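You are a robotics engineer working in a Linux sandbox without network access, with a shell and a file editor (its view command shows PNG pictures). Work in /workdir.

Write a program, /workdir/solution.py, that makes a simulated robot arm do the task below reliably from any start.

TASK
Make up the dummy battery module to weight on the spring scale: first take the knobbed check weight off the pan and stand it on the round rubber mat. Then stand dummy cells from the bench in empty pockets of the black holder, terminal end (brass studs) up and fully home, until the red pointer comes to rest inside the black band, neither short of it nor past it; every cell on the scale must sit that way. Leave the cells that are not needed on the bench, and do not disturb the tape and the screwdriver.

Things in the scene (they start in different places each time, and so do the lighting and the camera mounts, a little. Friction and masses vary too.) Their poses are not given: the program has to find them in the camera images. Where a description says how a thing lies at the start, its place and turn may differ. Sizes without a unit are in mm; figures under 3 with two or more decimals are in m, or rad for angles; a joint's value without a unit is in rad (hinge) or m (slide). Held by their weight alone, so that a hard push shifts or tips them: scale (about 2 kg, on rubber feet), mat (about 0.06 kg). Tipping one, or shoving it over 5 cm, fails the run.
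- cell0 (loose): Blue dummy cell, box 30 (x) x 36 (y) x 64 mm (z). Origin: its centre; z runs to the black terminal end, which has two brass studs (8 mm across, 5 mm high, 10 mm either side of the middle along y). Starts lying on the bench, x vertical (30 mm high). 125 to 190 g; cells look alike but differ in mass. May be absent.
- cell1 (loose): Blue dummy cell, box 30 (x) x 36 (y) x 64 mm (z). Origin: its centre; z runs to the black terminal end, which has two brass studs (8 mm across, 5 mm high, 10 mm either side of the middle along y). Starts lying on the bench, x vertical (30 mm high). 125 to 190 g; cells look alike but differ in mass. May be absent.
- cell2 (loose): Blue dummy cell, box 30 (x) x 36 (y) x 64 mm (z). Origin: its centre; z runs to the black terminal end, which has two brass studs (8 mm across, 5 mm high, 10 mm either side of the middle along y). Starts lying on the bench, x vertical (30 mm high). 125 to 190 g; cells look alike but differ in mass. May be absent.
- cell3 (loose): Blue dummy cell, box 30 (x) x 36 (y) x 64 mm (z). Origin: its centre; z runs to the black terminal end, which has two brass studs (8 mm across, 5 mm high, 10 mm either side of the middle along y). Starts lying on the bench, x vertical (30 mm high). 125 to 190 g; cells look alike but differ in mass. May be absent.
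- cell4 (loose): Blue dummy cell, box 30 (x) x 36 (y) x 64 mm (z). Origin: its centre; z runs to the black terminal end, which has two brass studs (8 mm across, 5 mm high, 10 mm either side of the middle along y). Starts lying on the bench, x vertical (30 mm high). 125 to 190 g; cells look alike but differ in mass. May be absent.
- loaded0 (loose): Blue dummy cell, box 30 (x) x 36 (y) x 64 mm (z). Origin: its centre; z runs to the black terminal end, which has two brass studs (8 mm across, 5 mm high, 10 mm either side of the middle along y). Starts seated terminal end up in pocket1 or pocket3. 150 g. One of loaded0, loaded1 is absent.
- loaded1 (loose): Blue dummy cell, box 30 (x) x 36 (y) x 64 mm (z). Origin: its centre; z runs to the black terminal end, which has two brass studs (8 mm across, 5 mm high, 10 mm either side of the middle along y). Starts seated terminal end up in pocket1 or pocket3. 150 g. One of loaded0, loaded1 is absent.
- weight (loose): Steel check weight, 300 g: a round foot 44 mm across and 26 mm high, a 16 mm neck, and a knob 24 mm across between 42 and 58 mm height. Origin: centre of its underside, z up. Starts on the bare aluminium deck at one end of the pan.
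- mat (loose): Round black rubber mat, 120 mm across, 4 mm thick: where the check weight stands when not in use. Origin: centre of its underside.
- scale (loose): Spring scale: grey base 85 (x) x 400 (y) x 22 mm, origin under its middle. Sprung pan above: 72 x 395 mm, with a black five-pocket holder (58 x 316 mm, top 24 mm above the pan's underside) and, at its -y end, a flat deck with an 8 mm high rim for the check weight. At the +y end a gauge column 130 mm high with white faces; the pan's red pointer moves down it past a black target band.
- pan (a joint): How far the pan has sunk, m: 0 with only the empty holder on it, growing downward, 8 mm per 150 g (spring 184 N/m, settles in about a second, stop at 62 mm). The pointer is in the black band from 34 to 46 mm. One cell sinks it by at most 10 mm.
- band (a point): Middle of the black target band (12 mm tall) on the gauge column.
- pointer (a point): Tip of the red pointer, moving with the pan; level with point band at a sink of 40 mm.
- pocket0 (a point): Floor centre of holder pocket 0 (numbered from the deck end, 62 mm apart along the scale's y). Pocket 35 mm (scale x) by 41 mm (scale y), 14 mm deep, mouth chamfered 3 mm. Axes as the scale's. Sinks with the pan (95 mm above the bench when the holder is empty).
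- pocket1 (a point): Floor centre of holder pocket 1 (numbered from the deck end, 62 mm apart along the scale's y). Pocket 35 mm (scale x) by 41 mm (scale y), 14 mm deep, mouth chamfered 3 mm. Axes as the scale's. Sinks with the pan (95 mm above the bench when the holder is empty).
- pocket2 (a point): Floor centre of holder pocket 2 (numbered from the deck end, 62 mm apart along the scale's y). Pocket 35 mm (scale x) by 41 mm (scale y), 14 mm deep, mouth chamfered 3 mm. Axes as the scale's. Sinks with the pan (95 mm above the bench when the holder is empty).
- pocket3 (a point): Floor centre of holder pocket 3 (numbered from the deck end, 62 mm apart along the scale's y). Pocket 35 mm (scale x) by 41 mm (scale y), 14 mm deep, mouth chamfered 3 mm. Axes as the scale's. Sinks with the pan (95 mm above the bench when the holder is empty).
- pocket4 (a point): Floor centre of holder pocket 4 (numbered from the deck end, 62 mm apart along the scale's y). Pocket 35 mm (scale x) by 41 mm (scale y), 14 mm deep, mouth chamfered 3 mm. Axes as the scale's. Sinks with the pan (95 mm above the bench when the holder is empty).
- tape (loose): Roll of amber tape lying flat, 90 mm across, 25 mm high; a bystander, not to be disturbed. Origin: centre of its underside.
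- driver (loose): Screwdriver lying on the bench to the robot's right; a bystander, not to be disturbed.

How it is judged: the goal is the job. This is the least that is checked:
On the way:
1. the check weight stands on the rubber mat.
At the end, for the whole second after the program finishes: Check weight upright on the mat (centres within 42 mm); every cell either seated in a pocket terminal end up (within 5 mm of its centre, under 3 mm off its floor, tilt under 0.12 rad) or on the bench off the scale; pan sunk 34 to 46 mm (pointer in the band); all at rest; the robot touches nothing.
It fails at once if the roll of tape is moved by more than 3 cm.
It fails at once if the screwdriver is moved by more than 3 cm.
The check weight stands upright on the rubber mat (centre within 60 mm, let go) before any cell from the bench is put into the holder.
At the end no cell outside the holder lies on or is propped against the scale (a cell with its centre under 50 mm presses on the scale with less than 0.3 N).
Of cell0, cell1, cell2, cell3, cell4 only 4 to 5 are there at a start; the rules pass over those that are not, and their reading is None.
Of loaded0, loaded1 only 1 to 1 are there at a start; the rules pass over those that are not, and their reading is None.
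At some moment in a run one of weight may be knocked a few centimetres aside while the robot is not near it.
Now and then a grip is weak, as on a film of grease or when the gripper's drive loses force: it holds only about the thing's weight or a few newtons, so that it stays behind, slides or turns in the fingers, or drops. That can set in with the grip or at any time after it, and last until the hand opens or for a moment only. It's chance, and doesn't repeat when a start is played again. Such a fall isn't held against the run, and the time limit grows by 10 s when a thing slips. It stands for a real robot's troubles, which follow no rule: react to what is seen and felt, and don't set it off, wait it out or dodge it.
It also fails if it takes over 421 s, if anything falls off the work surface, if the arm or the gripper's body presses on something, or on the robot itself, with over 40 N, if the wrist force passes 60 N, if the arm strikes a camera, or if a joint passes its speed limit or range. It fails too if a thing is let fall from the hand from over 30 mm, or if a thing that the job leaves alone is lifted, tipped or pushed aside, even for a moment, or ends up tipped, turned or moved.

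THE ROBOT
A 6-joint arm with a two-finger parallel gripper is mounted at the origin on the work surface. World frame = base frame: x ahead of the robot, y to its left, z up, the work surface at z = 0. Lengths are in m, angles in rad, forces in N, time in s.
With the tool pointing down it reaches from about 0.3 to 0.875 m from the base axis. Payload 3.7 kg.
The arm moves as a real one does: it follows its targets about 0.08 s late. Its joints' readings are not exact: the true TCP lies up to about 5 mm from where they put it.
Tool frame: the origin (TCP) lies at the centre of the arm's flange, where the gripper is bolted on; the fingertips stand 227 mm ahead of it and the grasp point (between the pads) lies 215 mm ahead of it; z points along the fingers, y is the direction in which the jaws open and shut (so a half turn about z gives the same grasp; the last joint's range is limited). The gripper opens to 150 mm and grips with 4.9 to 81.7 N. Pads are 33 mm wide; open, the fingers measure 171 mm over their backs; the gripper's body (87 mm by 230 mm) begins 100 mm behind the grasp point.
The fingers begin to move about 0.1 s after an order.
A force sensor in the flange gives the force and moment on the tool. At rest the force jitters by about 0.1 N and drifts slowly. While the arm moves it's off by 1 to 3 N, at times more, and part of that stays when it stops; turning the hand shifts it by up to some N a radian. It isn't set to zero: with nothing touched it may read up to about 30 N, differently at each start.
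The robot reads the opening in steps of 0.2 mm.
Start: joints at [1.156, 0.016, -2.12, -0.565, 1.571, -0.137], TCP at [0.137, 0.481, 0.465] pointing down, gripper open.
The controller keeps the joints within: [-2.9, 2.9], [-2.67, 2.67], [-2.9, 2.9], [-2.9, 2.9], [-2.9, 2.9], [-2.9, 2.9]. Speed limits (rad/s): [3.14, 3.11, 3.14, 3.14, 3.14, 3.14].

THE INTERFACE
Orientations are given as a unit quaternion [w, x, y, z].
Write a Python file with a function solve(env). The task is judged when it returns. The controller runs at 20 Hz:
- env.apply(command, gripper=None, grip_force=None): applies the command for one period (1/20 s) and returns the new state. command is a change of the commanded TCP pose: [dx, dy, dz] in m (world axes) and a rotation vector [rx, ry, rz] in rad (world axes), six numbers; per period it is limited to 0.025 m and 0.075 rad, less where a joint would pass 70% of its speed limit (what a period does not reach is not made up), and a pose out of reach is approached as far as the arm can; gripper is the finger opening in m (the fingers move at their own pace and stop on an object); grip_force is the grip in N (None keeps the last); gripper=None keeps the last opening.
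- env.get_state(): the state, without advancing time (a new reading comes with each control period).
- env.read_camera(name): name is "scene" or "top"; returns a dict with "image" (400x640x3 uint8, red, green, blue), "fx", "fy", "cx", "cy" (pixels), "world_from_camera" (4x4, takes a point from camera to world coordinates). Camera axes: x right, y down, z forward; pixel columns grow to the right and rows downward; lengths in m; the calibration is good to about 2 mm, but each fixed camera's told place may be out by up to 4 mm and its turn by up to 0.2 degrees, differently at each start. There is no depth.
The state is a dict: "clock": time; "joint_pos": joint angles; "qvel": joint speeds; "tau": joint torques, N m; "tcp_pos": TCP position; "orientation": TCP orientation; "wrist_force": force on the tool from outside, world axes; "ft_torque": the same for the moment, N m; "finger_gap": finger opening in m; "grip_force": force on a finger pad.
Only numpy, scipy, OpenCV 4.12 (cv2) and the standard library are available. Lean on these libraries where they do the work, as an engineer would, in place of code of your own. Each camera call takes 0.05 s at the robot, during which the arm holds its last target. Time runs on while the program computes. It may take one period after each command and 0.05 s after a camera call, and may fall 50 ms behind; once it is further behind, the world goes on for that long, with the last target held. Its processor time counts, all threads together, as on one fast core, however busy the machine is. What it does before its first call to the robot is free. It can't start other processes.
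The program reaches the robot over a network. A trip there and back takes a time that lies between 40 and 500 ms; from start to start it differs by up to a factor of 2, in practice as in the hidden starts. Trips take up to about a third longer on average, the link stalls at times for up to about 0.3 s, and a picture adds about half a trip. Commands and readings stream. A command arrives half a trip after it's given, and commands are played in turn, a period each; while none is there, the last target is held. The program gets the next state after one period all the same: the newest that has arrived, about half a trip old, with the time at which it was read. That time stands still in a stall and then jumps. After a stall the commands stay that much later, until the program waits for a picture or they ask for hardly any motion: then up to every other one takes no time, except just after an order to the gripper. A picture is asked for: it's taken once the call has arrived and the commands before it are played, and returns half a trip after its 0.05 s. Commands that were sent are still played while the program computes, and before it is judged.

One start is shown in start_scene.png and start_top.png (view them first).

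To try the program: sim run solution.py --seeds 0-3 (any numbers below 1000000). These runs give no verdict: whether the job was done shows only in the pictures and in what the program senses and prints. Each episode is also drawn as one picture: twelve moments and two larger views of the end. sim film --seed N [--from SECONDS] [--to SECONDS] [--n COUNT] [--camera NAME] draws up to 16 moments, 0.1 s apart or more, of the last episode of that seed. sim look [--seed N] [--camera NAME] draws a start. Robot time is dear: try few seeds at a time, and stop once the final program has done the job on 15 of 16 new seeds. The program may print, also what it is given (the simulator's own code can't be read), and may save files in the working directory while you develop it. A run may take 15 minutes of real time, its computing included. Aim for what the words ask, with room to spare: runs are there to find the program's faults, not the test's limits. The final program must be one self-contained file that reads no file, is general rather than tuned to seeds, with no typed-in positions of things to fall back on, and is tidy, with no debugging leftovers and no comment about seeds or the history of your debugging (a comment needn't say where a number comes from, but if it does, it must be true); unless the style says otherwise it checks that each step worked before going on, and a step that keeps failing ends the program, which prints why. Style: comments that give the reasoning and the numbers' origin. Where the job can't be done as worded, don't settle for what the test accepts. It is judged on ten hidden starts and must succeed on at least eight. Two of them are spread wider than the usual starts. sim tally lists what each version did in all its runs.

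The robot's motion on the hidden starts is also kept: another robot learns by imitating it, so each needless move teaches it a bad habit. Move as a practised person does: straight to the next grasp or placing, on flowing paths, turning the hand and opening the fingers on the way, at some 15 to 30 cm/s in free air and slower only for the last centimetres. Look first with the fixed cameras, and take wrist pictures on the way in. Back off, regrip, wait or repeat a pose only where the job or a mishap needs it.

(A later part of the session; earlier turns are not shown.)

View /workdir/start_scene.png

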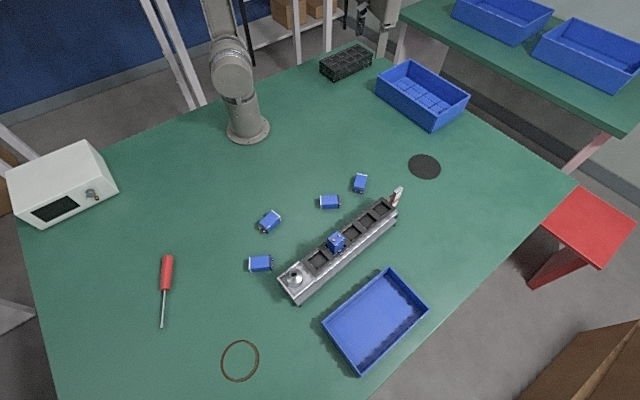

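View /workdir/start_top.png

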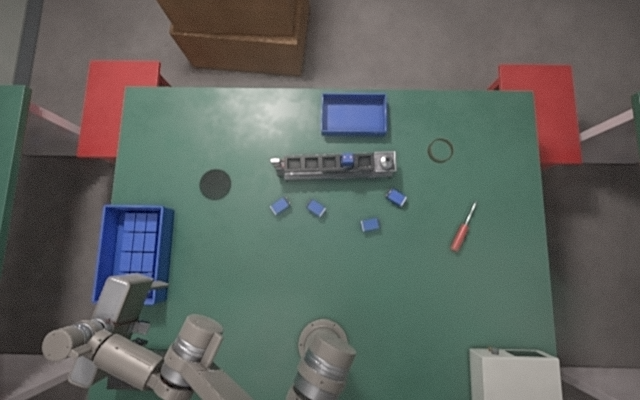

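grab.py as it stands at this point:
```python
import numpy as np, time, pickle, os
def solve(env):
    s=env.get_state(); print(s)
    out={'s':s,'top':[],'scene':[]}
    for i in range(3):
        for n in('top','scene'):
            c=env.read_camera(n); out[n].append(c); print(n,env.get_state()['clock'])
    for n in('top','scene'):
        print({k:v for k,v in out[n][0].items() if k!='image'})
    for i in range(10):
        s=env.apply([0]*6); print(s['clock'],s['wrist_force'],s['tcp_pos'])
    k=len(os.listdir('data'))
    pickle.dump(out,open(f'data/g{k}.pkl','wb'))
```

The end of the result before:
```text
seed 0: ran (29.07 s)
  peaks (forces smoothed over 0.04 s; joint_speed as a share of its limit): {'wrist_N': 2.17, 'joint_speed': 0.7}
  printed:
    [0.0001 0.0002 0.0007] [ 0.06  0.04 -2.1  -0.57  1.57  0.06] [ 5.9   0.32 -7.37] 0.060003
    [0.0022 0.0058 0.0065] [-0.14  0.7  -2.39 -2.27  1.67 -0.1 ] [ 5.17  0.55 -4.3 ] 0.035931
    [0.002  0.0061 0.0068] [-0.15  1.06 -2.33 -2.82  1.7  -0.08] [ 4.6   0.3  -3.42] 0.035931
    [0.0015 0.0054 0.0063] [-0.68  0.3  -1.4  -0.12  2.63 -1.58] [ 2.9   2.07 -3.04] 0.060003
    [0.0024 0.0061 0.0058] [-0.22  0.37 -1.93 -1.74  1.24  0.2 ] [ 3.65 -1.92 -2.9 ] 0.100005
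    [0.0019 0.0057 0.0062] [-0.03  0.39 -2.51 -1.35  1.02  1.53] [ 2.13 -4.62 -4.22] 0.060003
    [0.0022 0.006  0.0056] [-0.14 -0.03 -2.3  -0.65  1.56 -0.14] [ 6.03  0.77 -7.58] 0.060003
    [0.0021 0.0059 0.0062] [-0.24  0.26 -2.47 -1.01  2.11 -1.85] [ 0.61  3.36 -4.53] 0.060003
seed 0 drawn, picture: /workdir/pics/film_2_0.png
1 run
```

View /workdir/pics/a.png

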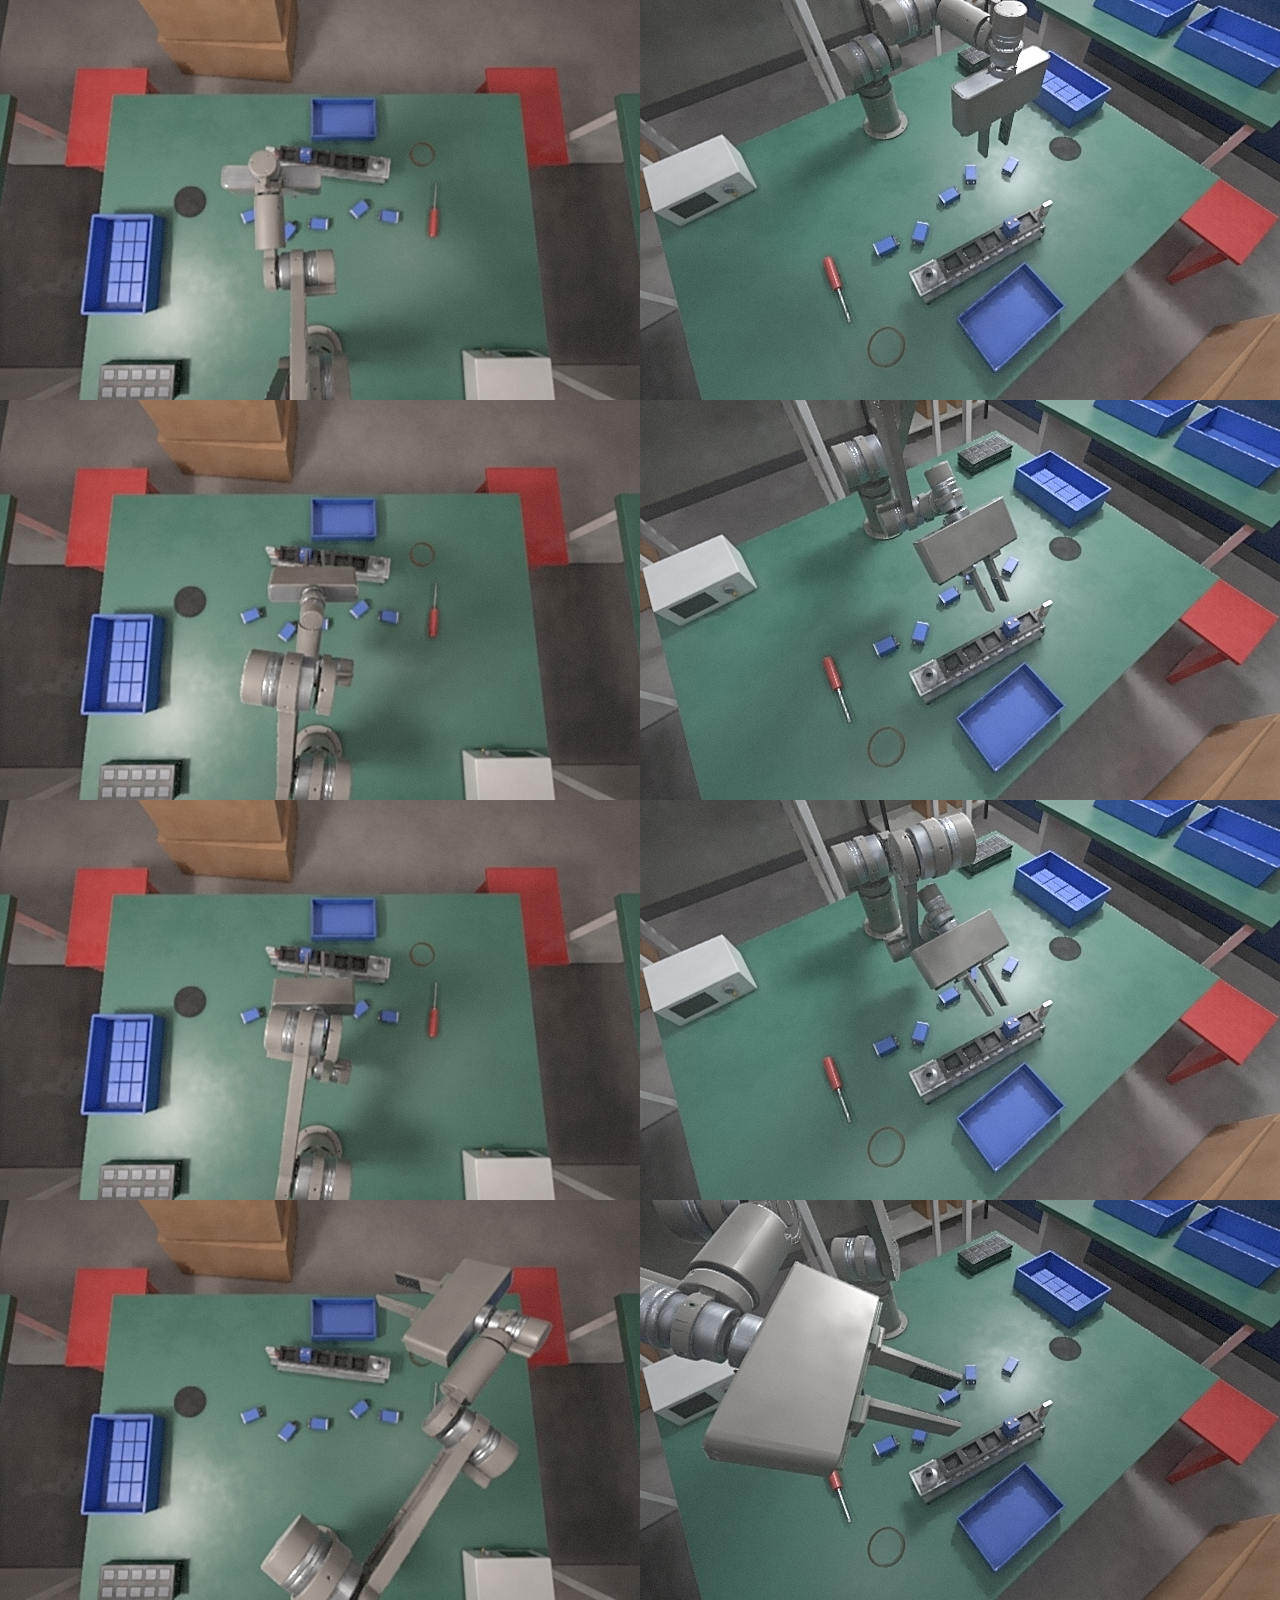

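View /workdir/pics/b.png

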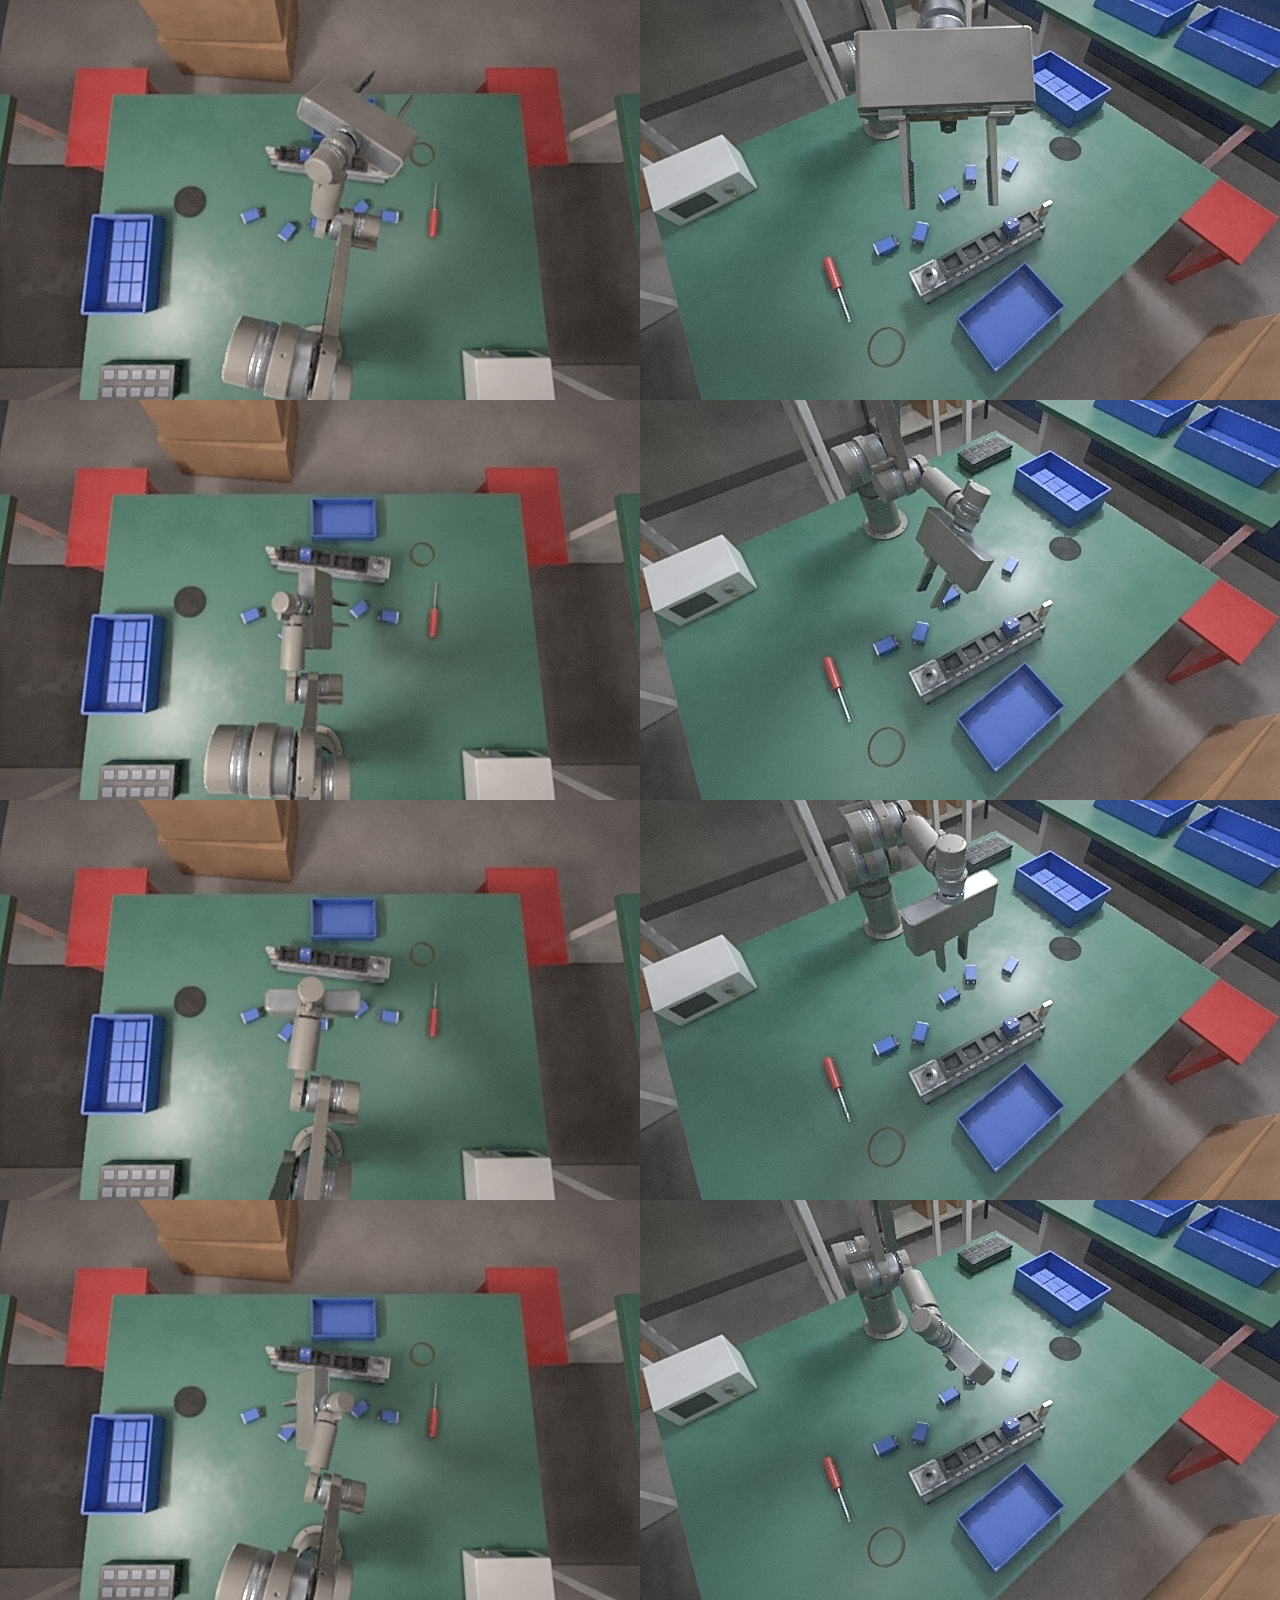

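```bash
cd /workdir; cat > kin.py <<'E'
import pickle,numpy as np,cv2
from scipy.spatial.transform import Rotation as R
from scipy.optimize import least_squares
l,p=pickle.load(open('data/ex.pkl','rb'))
Q=np.array([s['joint_pos'] for s in l]);P=np.array([s['tcp_pos'] for s in l]);O=R.from_quat([s['orientation'] for s in l],scalar_first=True)
# orientation model
def rots(q,s5,s6):
    R1=R.from_euler('z',q[:,0]);Ry=lambda a:R.from_euler('y',a)
    R2=R1*Ry(q[:,1]);R3=R2*Ry(-q[:,2]);R4=R3*Ry(q[:,3])
    R5=R4*R.from_euler('z',s5*q[:,4])
    return R1,R2,R3,R4,R5
for s5 in(1,-1):
  for s6 in (1,-1):
    R5=rots(Q,s5,s6)[-1]
    M=(R5*R.from_euler('y',s6*Q[:,5])).inv()*O
    print(s5,s6,np.std((M*M[0].inv()).as_rotvec(),0),np.round(M[0].as_matrix(),2).tolist())
for s5 in (1,-1):
  R1,R2,R3,R4,R5=rots(Q,s5,1)
  cols=[np.tile([0,0,1.],(len(Q),1)),R1.apply([1,0,0]),R1.apply([0,1,0]),R2.apply([0,0,1]),R2.apply([1,0,0]),R3.apply([0,0,1]),R3.apply([1,0,0]),R4.apply([0,0,1]),R4.apply([1,0,0]),O.apply([0,0,1])]
  A=np.stack([c.ravel() for c in cols],1);x=np.linalg.lstsq(A,P.ravel())[0];print(x.round(5),np.abs(A@x-P.ravel()).max())
for i in (3,4):
  cv2.imwrite(f'pics/g{i}.png',cv2.resize(p[i][2]['image'][40:280,150:420,::-1],None,fx=5,fy=5,interpolation=cv2.INTER_CUBIC))
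cv2.imwrite('pics/a.png',np.hstack([cv2.imread(f'pics/g{i}.png') for i in (3,4)]))
F=np.array([s['wrist_force'] for s in l]);t=np.array([s['clock'] for s in l])
print(np.c_[t,P,F][:100].round(3))
E
python3 kin.py
```

View /workdir/pics/a.png

```text
1 1 [2.66694146e-16 1.52541902e+00 2.36851310e-16] [[0.27, -0.96, -0.0], [0.0, 0.0, -1.0], [0.96, 0.27, 0.0]]
1 -1 [1.96165843e-16 1.78728059e-16 1.86277616e-16] [[0.0, -1.0, -0.0], [0.0, 0.0, -1.0], [1.0, 0.0, 0.0]]
-1 1 [6.59145620e-01 4.15784436e-06 4.41061408e-01] [[0.0, 1.0, -0.0], [-0.0, 0.0, 1.0], [1.0, 0.0, 0.0]]
-1 -1 [0.14669939 1.22102982 1.06568749] [[-0.27, 0.96, -0.0], [-0.0, 0.0, 1.0], [0.96, 0.27, -0.0]]
[ 0.27463 -0.       0.06821  0.41561  0.       0.32682  0.       0.2126
  0.       0.04986] 7.771561172376096e-16
[ 0.27463 -0.       0.06821  0.41561  0.       0.32682  0.       0.2126
  0.       0.04986] 7.771561172376096e-16
[[ 0.000e+00  1.370e-01  4.810e-01  4.650e-01  2.502e+00  4.163e+00
  -6.932e+00]
 [ 0.000e+00  1.370e-01  4.810e-01  4.650e-01  2.502e+00  4.163e+00
  -6.932e+00]
 [ 0.000e+00  1.370e-01  4.810e-01  4.650e-01  2.502e+00  4.163e+00
  -6.932e+00]
 [ 5.000e-02  1.370e-01  4.810e-01  4.650e-01  2.616e+00  4.122e+00
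  -6.926e+00]
 [ 1.330e-01  1.370e-01  4.810e-01  4.650e-01  2.432e+00  3.934e+00
  -6.828e+00]
 [ 1.830e-01  1.370e-01  4.810e-01  4.650e-01  2.637e+00  4.292e+00
  -6.949e+00]
 [ 2.250e-01  1.370e-01  4.810e-01  4.650e-01  2.330e+00  4.190e+00
  -7.339e+00]
 [ 2.670e-01  1.370e-01  4.800e-01  4.650e-01  2.204e+00  4.099e+00
  -7.077e+00]
 [ 3.080e-01  1.380e-01  4.800e-01  4.650e-01  1.595e+00  4.077e+00
  -6.852e+00]
 [ 3.580e-01  1.400e-01  4.780e-01  4.650e-01  1.613e+00  4.969e+00
  -6.854e+00]
 [ 4.080e-01  1.420e-01  4.750e-01  4.650e-01  1.439e+00  4.432e+00
  -6.775e+00]
 [ 4.500e-01  1.450e-01  4.720e-01  4.650e-01  1.962e+00  4.606e+00
  -6.962e+00]
 [ 5.000e-01  1.490e-01  4.680e-01  4.650e-01  2.216e+00  4.433e+00
  -7.168e+00]
 [ 5.420e-01  1.520e-01  4.650e-01  4.650e-01  1.411e+00  4.538e+00
  -7.892e+00]
 [ 5.920e-01  1.570e-01  4.600e-01  4.650e-01  1.414e+00  5.320e+00
  -8.338e+00]
 [ 6.580e-01  1.640e-01  4.520e-01  4.650e-01  1.907e+00  5.095e+00
  -6.909e+00]
 [ 7.080e-01  1.700e-01  4.460e-01  4.650e-01  1.370e+00  4.381e+00
  -6.950e+00]
 [ 7.750e-01  1.790e-01  4.370e-01  4.660e-01  1.208e+00  4.901e+00
  -6.708e+00]
 [ 8.170e-01  1.850e-01  4.310e-01  4.660e-01  1.715e+00  4.718e+00
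  -6.355e+00]
 [ 8.580e-01  1.910e-01  4.240e-01  4.660e-01  3.379e+00  2.943e+00
  -7.201e+00]
 [ 9.080e-01  1.990e-01  4.160e-01  4.660e-01  2.685e+00  3.843e+00
  -7.898e+00]
 [ 9.830e-01  2.120e-01  4.020e-01  4.660e-01  2.859e+00  4.074e+00
  -7.875e+00]
 [ 1.033e+00  2.200e-01  3.930e-01  4.660e-01  3.365e+00  4.919e+00
  -6.337e+00]
 [ 1.083e+00  2.300e-01  3.840e-01  4.660e-01  3.025e+00  4.874e+00
  -6.976e+00]
 [ 1.125e+00  2.370e-01  3.760e-01  4.660e-01  3.546e+00  4.666e+00
  -7.091e+00]
 [ 1.150e+00  2.420e-01  3.710e-01  4.660e-01  4.111e+00  3.876e+00
  -7.289e+00]
 [ 1.200e+00  2.520e-01  3.600e-01  4.660e-01  4.743e+00  4.838e+00
  -7.741e+00]
 [ 1.225e+00  2.570e-01  3.550e-01  4.660e-01  4.154e+00  3.540e+00
  -7.229e+00]
 [ 1.275e+00  2.670e-01  3.450e-01  4.660e-01  3.424e+00  3.679e+00
  -6.716e+00]
 [ 1.325e+00  2.770e-01  3.340e-01  4.660e-01  3.309e+00  3.607e+00
  -7.209e+00]
 [ 1.433e+00  2.990e-01  3.110e-01  4.660e-01  4.582e+00  2.638e+00
  -7.276e+00]
 [ 1.475e+00  3.080e-01  3.010e-01  4.660e-01  4.170e+00  3.540e+00
  -7.202e+00]
 [ 1.525e+00  3.180e-01  2.900e-01  4.660e-01  4.192e+00  3.549e+00
  -6.597e+00]
 [ 1.583e+00  3.300e-01  2.770e-01  4.660e-01  5.193e+00  3.736e+00
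  -6.854e+00]
 [ 1.633e+00  3.400e-01  2.660e-01  4.660e-01  5.160e+00  2.518e+00
  -6.219e+00]
 [ 1.658e+00  3.450e-01  2.610e-01  4.660e-01  5.113e+00  3.214e+00
  -7.055e+00]
 [ 1.708e+00  3.550e-01  2.500e-01  4.660e-01  5.543e+00  2.794e+00
  -7.410e+00]
 [ 1.742e+00  3.620e-01  2.430e-01  4.660e-01  6.079e+00  2.925e+00
  -7.183e+00]
 [ 1.792e+00  3.720e-01  2.320e-01  4.660e-01  4.546e+00  2.801e+00
  -7.778e+00]
 [ 1.867e+00  3.870e-01  2.170e-01  4.660e-01  5.663e+00  2.474e+00
  -7.523e+00]
 [ 1.917e+00  3.970e-01  2.070e-01  4.660e-01  6.455e+00  2.084e+00
  -6.932e+00]
 [ 1.950e+00  4.030e-01  2.000e-01  4.660e-01  6.761e+00  2.317e+00
  -7.807e+00]
 [ 1.992e+00  4.110e-01  1.920e-01  4.660e-01  5.820e+00  2.056e+00
  -7.389e+00]
 [ 2.042e+00  4.200e-01  1.820e-01  4.660e-01  6.447e+00  1.890e+00
  -7.666e+00]
 [ 2.133e+00  4.350e-01  1.660e-01  4.660e-01  5.649e+00  1.707e+00
  -7.133e+00]
 [ 2.150e+00  4.380e-01  1.630e-01  4.660e-01  5.193e+00  2.086e+00
  -7.628e+00]
 [ 2.192e+00  4.450e-01  1.560e-01  4.660e-01  5.477e+00  9.760e-01
  -7.102e+00]
 [ 2.242e+00  4.520e-01  1.480e-01  4.660e-01  6.074e+00  6.270e-01
  -6.859e+00]
 [ 2.292e+00  4.590e-01  1.410e-01  4.660e-01  6.081e+00  1.602e+00
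  -7.011e+00]
 [ 2.342e+00  4.660e-01  1.340e-01  4.660e-01  6.497e+00  1.246e+00
  -7.828e+00]
 [ 2.417e+00  4.750e-01  1.250e-01  4.660e-01  6.051e+00  6.910e-01
  -7.237e+00]
 [ 2.483e+00  4.820e-01  1.180e-01  4.660e-01  6.344e+00 -5.750e-01
  -7.872e+00]
 [ 2.533e+00  4.860e-01  1.140e-01  4.660e-01  5.151e+00  6.400e-02
  -6.560e+00]
 [ 2.592e+00  4.890e-01  1.110e-01  4.660e-01  5.411e+00  1.074e+00
  -7.391e+00]
 [ 2.642e+00  4.920e-01  1.080e-01  4.660e-01  6.254e+00  5.620e-01
  -7.386e+00]
 [ 2.667e+00  4.930e-01  1.070e-01  4.660e-01  5.770e+00  7.260e-01
  -7.464e+00]
 [ 2.692e+00  4.950e-01  1.050e-01  4.660e-01  5.510e+00  1.540e-01
  -7.467e+00]
 [ 2.742e+00  4.970e-01  1.030e-01  4.660e-01  6.114e+00  4.540e-01
  -7.921e+00]
 [ 2.817e+00  4.990e-01  1.010e-01  4.660e-01  6.261e+00  2.000e-03
  -7.203e+00]
 [ 2.867e+00  5.000e-01  1.000e-01  4.660e-01  5.697e+00 -1.690e-01
  -7.082e+00]
 [ 2.933e+00  5.000e-01  1.000e-01  4.660e-01  5.978e+00  2.030e-01
  -7.137e+00]
 [ 2.975e+00  5.000e-01  1.000e-01  4.660e-01  5.685e+00  1.750e-01
  -7.116e+00]
 [ 3.017e+00  5.000e-01  1.000e-01  4.660e-01  5.697e+00  1.400e-01
  -7.040e+00]
 [ 3.067e+00  5.000e-01  1.000e-01  4.660e-01  5.845e+00  3.060e-01
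  -7.208e+00]
 [ 3.133e+00  5.000e-01  1.000e-01  4.660e-01  5.828e+00  4.390e-01
  -7.421e+00]
 [ 3.175e+00  5.000e-01  1.000e-01  4.660e-01  5.896e+00  3.220e-01
  -7.370e+00]
 [ 4.083e+00  5.000e-01  1.000e-01  4.660e-01  5.644e+00  4.290e-01
  -7.237e+00]
 [ 4.167e+00  5.000e-01  1.000e-01  4.660e-01  5.573e+00  4.460e-01
  -7.225e+00]
 [ 4.200e+00  5.000e-01  1.000e-01  4.660e-01  5.715e+00  5.700e-01
  -7.104e+00]
 [ 4.208e+00  5.000e-01  1.000e-01  4.660e-01  5.690e+00  4.070e-01
  -7.245e+00]
 [ 4.258e+00  5.000e-01  1.000e-01  4.660e-01  5.952e+00  4.010e-01
  -7.275e+00]
 [ 4.375e+00  5.000e-01  1.000e-01  4.660e-01  5.869e+00  4.840e-01
  -7.131e+00]
 [ 4.433e+00  5.000e-01  1.000e-01  4.660e-01  5.417e+00  8.260e-01
  -7.513e+00]
 [ 4.483e+00  5.000e-01  1.000e-01  4.660e-01  5.482e+00  1.243e+00
  -6.610e+00]
 [ 4.508e+00  5.000e-01  9.900e-02  4.660e-01  5.758e+00  5.200e-01
  -6.541e+00]
 [ 4.533e+00  5.000e-01  9.900e-02  4.660e-01  5.959e+00  1.321e+00
  -6.432e+00]
 [ 4.583e+00  4.990e-01  9.600e-02  4.640e-01  5.991e+00  7.430e-01
  -6.298e+00]
 [ 4.683e+00  4.970e-01  8.900e-02  4.570e-01  5.340e+00 -5.940e-01
  -5.736e+00]
 [ 4.733e+00  4.960e-01  8.400e-02  4.520e-01  6.248e+00  2.630e-01
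  -5.839e+00]
 [ 4.783e+00  4.950e-01  7.800e-02  4.470e-01  5.090e+00  1.050e-01
  -6.345e+00]
 [ 4.817e+00  4.940e-01  7.400e-02  4.430e-01  6.097e+00  8.700e-02
  -6.465e+00]
 [ 4.850e+00  4.930e-01  7.000e-02  4.390e-01  5.805e+00 -5.490e-01
  -6.610e+00]
 [ 4.900e+00  4.910e-01  6.500e-02  4.330e-01  5.957e+00 -7.700e-02
  -5.784e+00]
 [ 4.967e+00  4.900e-01  5.700e-02  4.250e-01  6.410e+00 -9.110e-01
  -3.891e+00]
 [ 5.017e+00  4.890e-01  5.300e-02  4.190e-01  5.322e+00  3.060e-01
  -8.382e+00]
 [ 5.075e+00  4.880e-01  4.800e-02  4.160e-01  5.402e+00 -1.450e-01
  -5.210e+00]
 [ 5.125e+00  4.870e-01  4.300e-02  4.130e-01  4.432e+00  4.050e-01
  -4.722e+00]
 [ 5.192e+00  4.850e-01  3.500e-02  4.050e-01  5.026e+00 -1.054e+00
  -4.398e+00]
 [ 5.233e+00  4.840e-01  3.000e-02  4.000e-01  5.858e+00 -2.380e-01
  -4.875e+00]
 [ 5.258e+00  4.830e-01  2.700e-02  3.960e-01  5.555e+00 -6.860e-01
  -4.181e+00]
 [ 5.308e+00  4.820e-01  2.100e-02  3.900e-01  6.456e+00 -4.470e-01
  -5.633e+00]
 [ 5.375e+00  4.810e-01  1.500e-02  3.830e-01  4.978e+00  6.010e-01
  -4.347e+00]
 [ 5.425e+00  4.800e-01  1.100e-02  3.790e-01  4.754e+00 -3.310e-01
  -4.779e+00]
 [ 5.467e+00  4.800e-01  9.000e-03  3.760e-01  4.553e+00  2.960e-01
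  -4.328e+00]
 [ 5.517e+00  4.790e-01  7.000e-03  3.740e-01  4.721e+00 -7.300e-01
  -4.177e+00]
 [ 5.575e+00  4.790e-01  6.000e-03  3.730e-01  5.046e+00  1.660e-01
  -4.896e+00]
 [ 5.625e+00  4.790e-01  6.000e-03  3.740e-01  4.634e+00  8.960e-01
  -4.185e+00]
 [ 5.642e+00  4.790e-01  6.000e-03  3.740e-01  4.391e+00  4.410e-01
  -4.676e+00]
 [ 5.683e+00  4.780e-01  6.000e-03  3.750e-01  5.140e+00  7.300e-02
  -3.917e+00]
 [ 5.733e+00  4.780e-01  6.000e-03  3.750e-01  5.572e+00 -1.750e-01
  -3.316e+00]]
```

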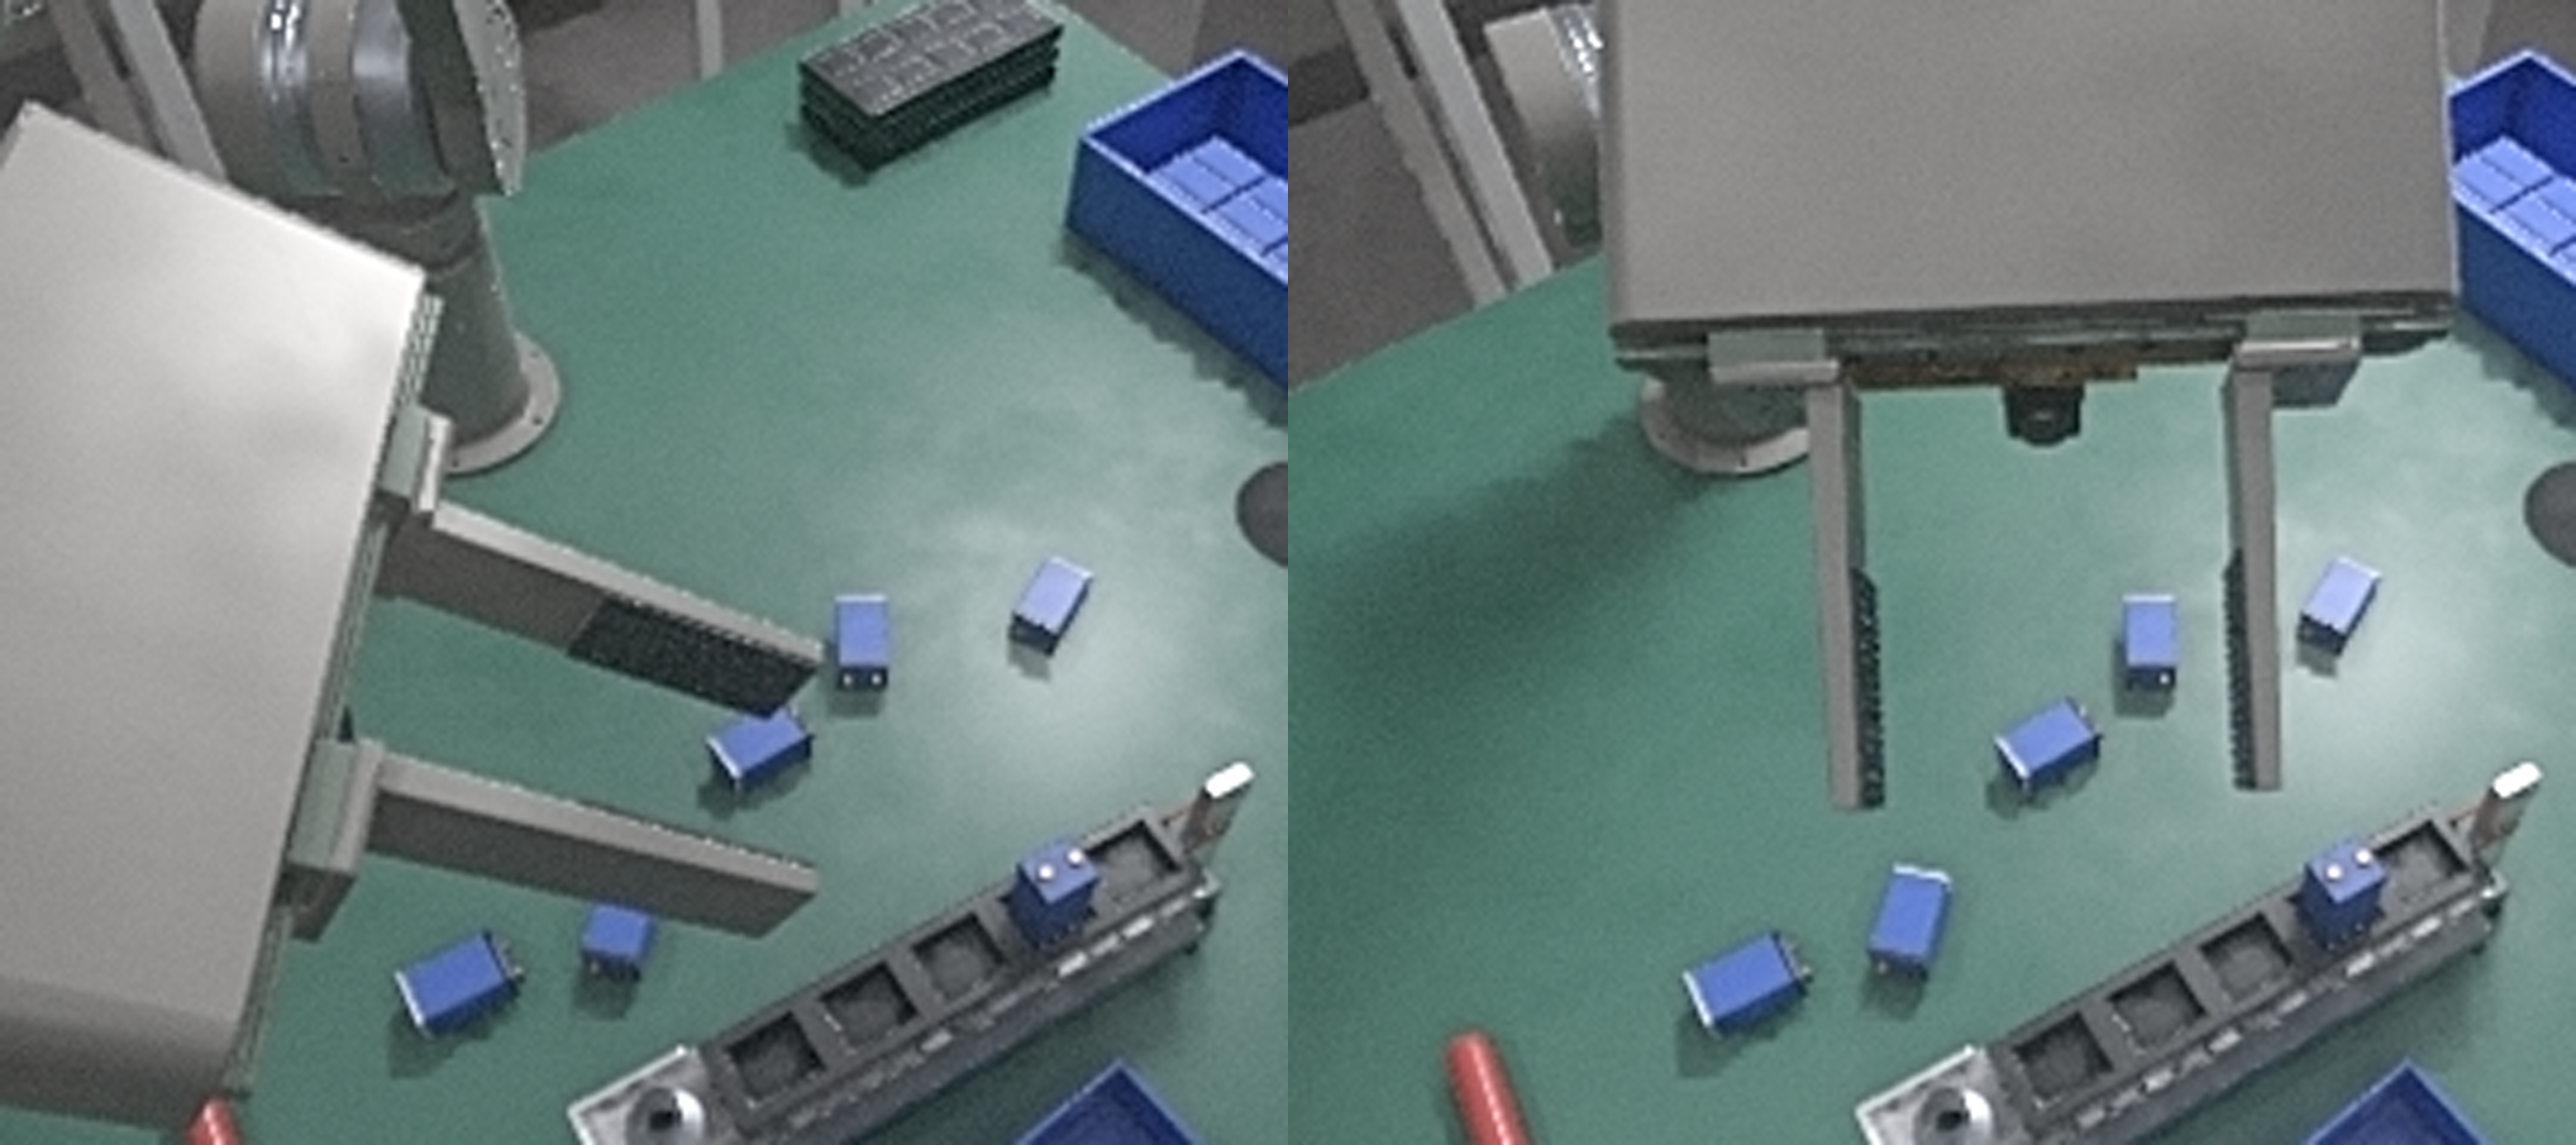

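```bash
cd /workdir; cat > ov.py <<'E'
import pickle,numpy as np,cv2,itertools
from scipy.spatial.transform import Rotation as R
def proj(c,P):
    T=np.linalg.inv(c['world_from_camera']);X=np.asarray(P)@T[:3,:3].T+T[:3,3]
    return X[...,:2]/X[...,2:]*[c['fx'],c['fy']]+[c['cx'],c['cy']]
def box(lo,hi): return np.array(list(itertools.product(*zip(lo,hi))),float)
E_=[(i,j) for i in range(8) for j in range(i) if bin(i^j).count('1')==1]
def view(c,boxes,cen,half,z):
    u=proj(c,cen).astype(int);x0,y0=max(u[0]-half[0],0),max(u[1]-half[1],0)
    im=cv2.resize(c['image'][y0:y0+2*half[1],x0:x0+2*half[0],::-1],None,fx=z,fy=z,interpolation=cv2.INTER_CUBIC)
    for b in boxes:
        q=((proj(c,b)-[x0,y0]+.5)*z-.5).round().astype(int)
        for i,j in E_: cv2.line(im,tuple(q[i].tolist()),tuple(q[j].tolist()),(0,255,255),1)
    return im
if __name__=='__main__':
  l,p=pickle.load(open('data/ex.pkl','rb'));out=[]
  for i,k,h,z in((3,2,120,3),(4,2,120,3),(7,2,60,6),(7,1,60,6),(5,1,60,6),(3,1,90,4)):
    s=p[i][0];r=R.from_quat(s['orientation'],scalar_first=True);g=s['finger_gap']/2
    B=[box([-.0435,-.115,.02],[.0435,.115,.115]),box([-.0165,g,.115],[.0165,g+.0105,.227]),box([-.0165,-g-.0105,.115],[.0165,-g,.227])]
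    out.append(view(p[i][k],[r.apply(b)+s['tcp_pos'] for b in B],s['tcp_pos']+r.apply([0,0,.12]),(h,h),z))
  cv2.imwrite('pics/a.png',np.vstack([np.hstack(out[:3]),np.hstack(out[3:])]))
E
python3 ov.py
cat > grab.py <<'E'
import pickle, os
def solve(env):
    out={n:[env.read_camera(n)] for n in('top','scene')}
    k=len([f for f in os.listdir('data') if f[0]=='g'])
    pickle.dump(out,open(f'data/g{k}_{int(out["top"][0]["fx"]*1000)}.pkl','wb'))
E
sim run grab.py --seeds 1-11 | grep -c ran; ls data
```

View /workdir/pics/a.png

```text
11
ex.pkl
g0.pkl
g10_331174.pkl
g11_331174.pkl
g1_331174.pkl
g2_331174.pkl
g3_331174.pkl
g4_331174.pkl
g5_331174.pkl
g6_331174.pkl
g7_331174.pkl
g8_331174.pkl
g9_331174.pkl
```

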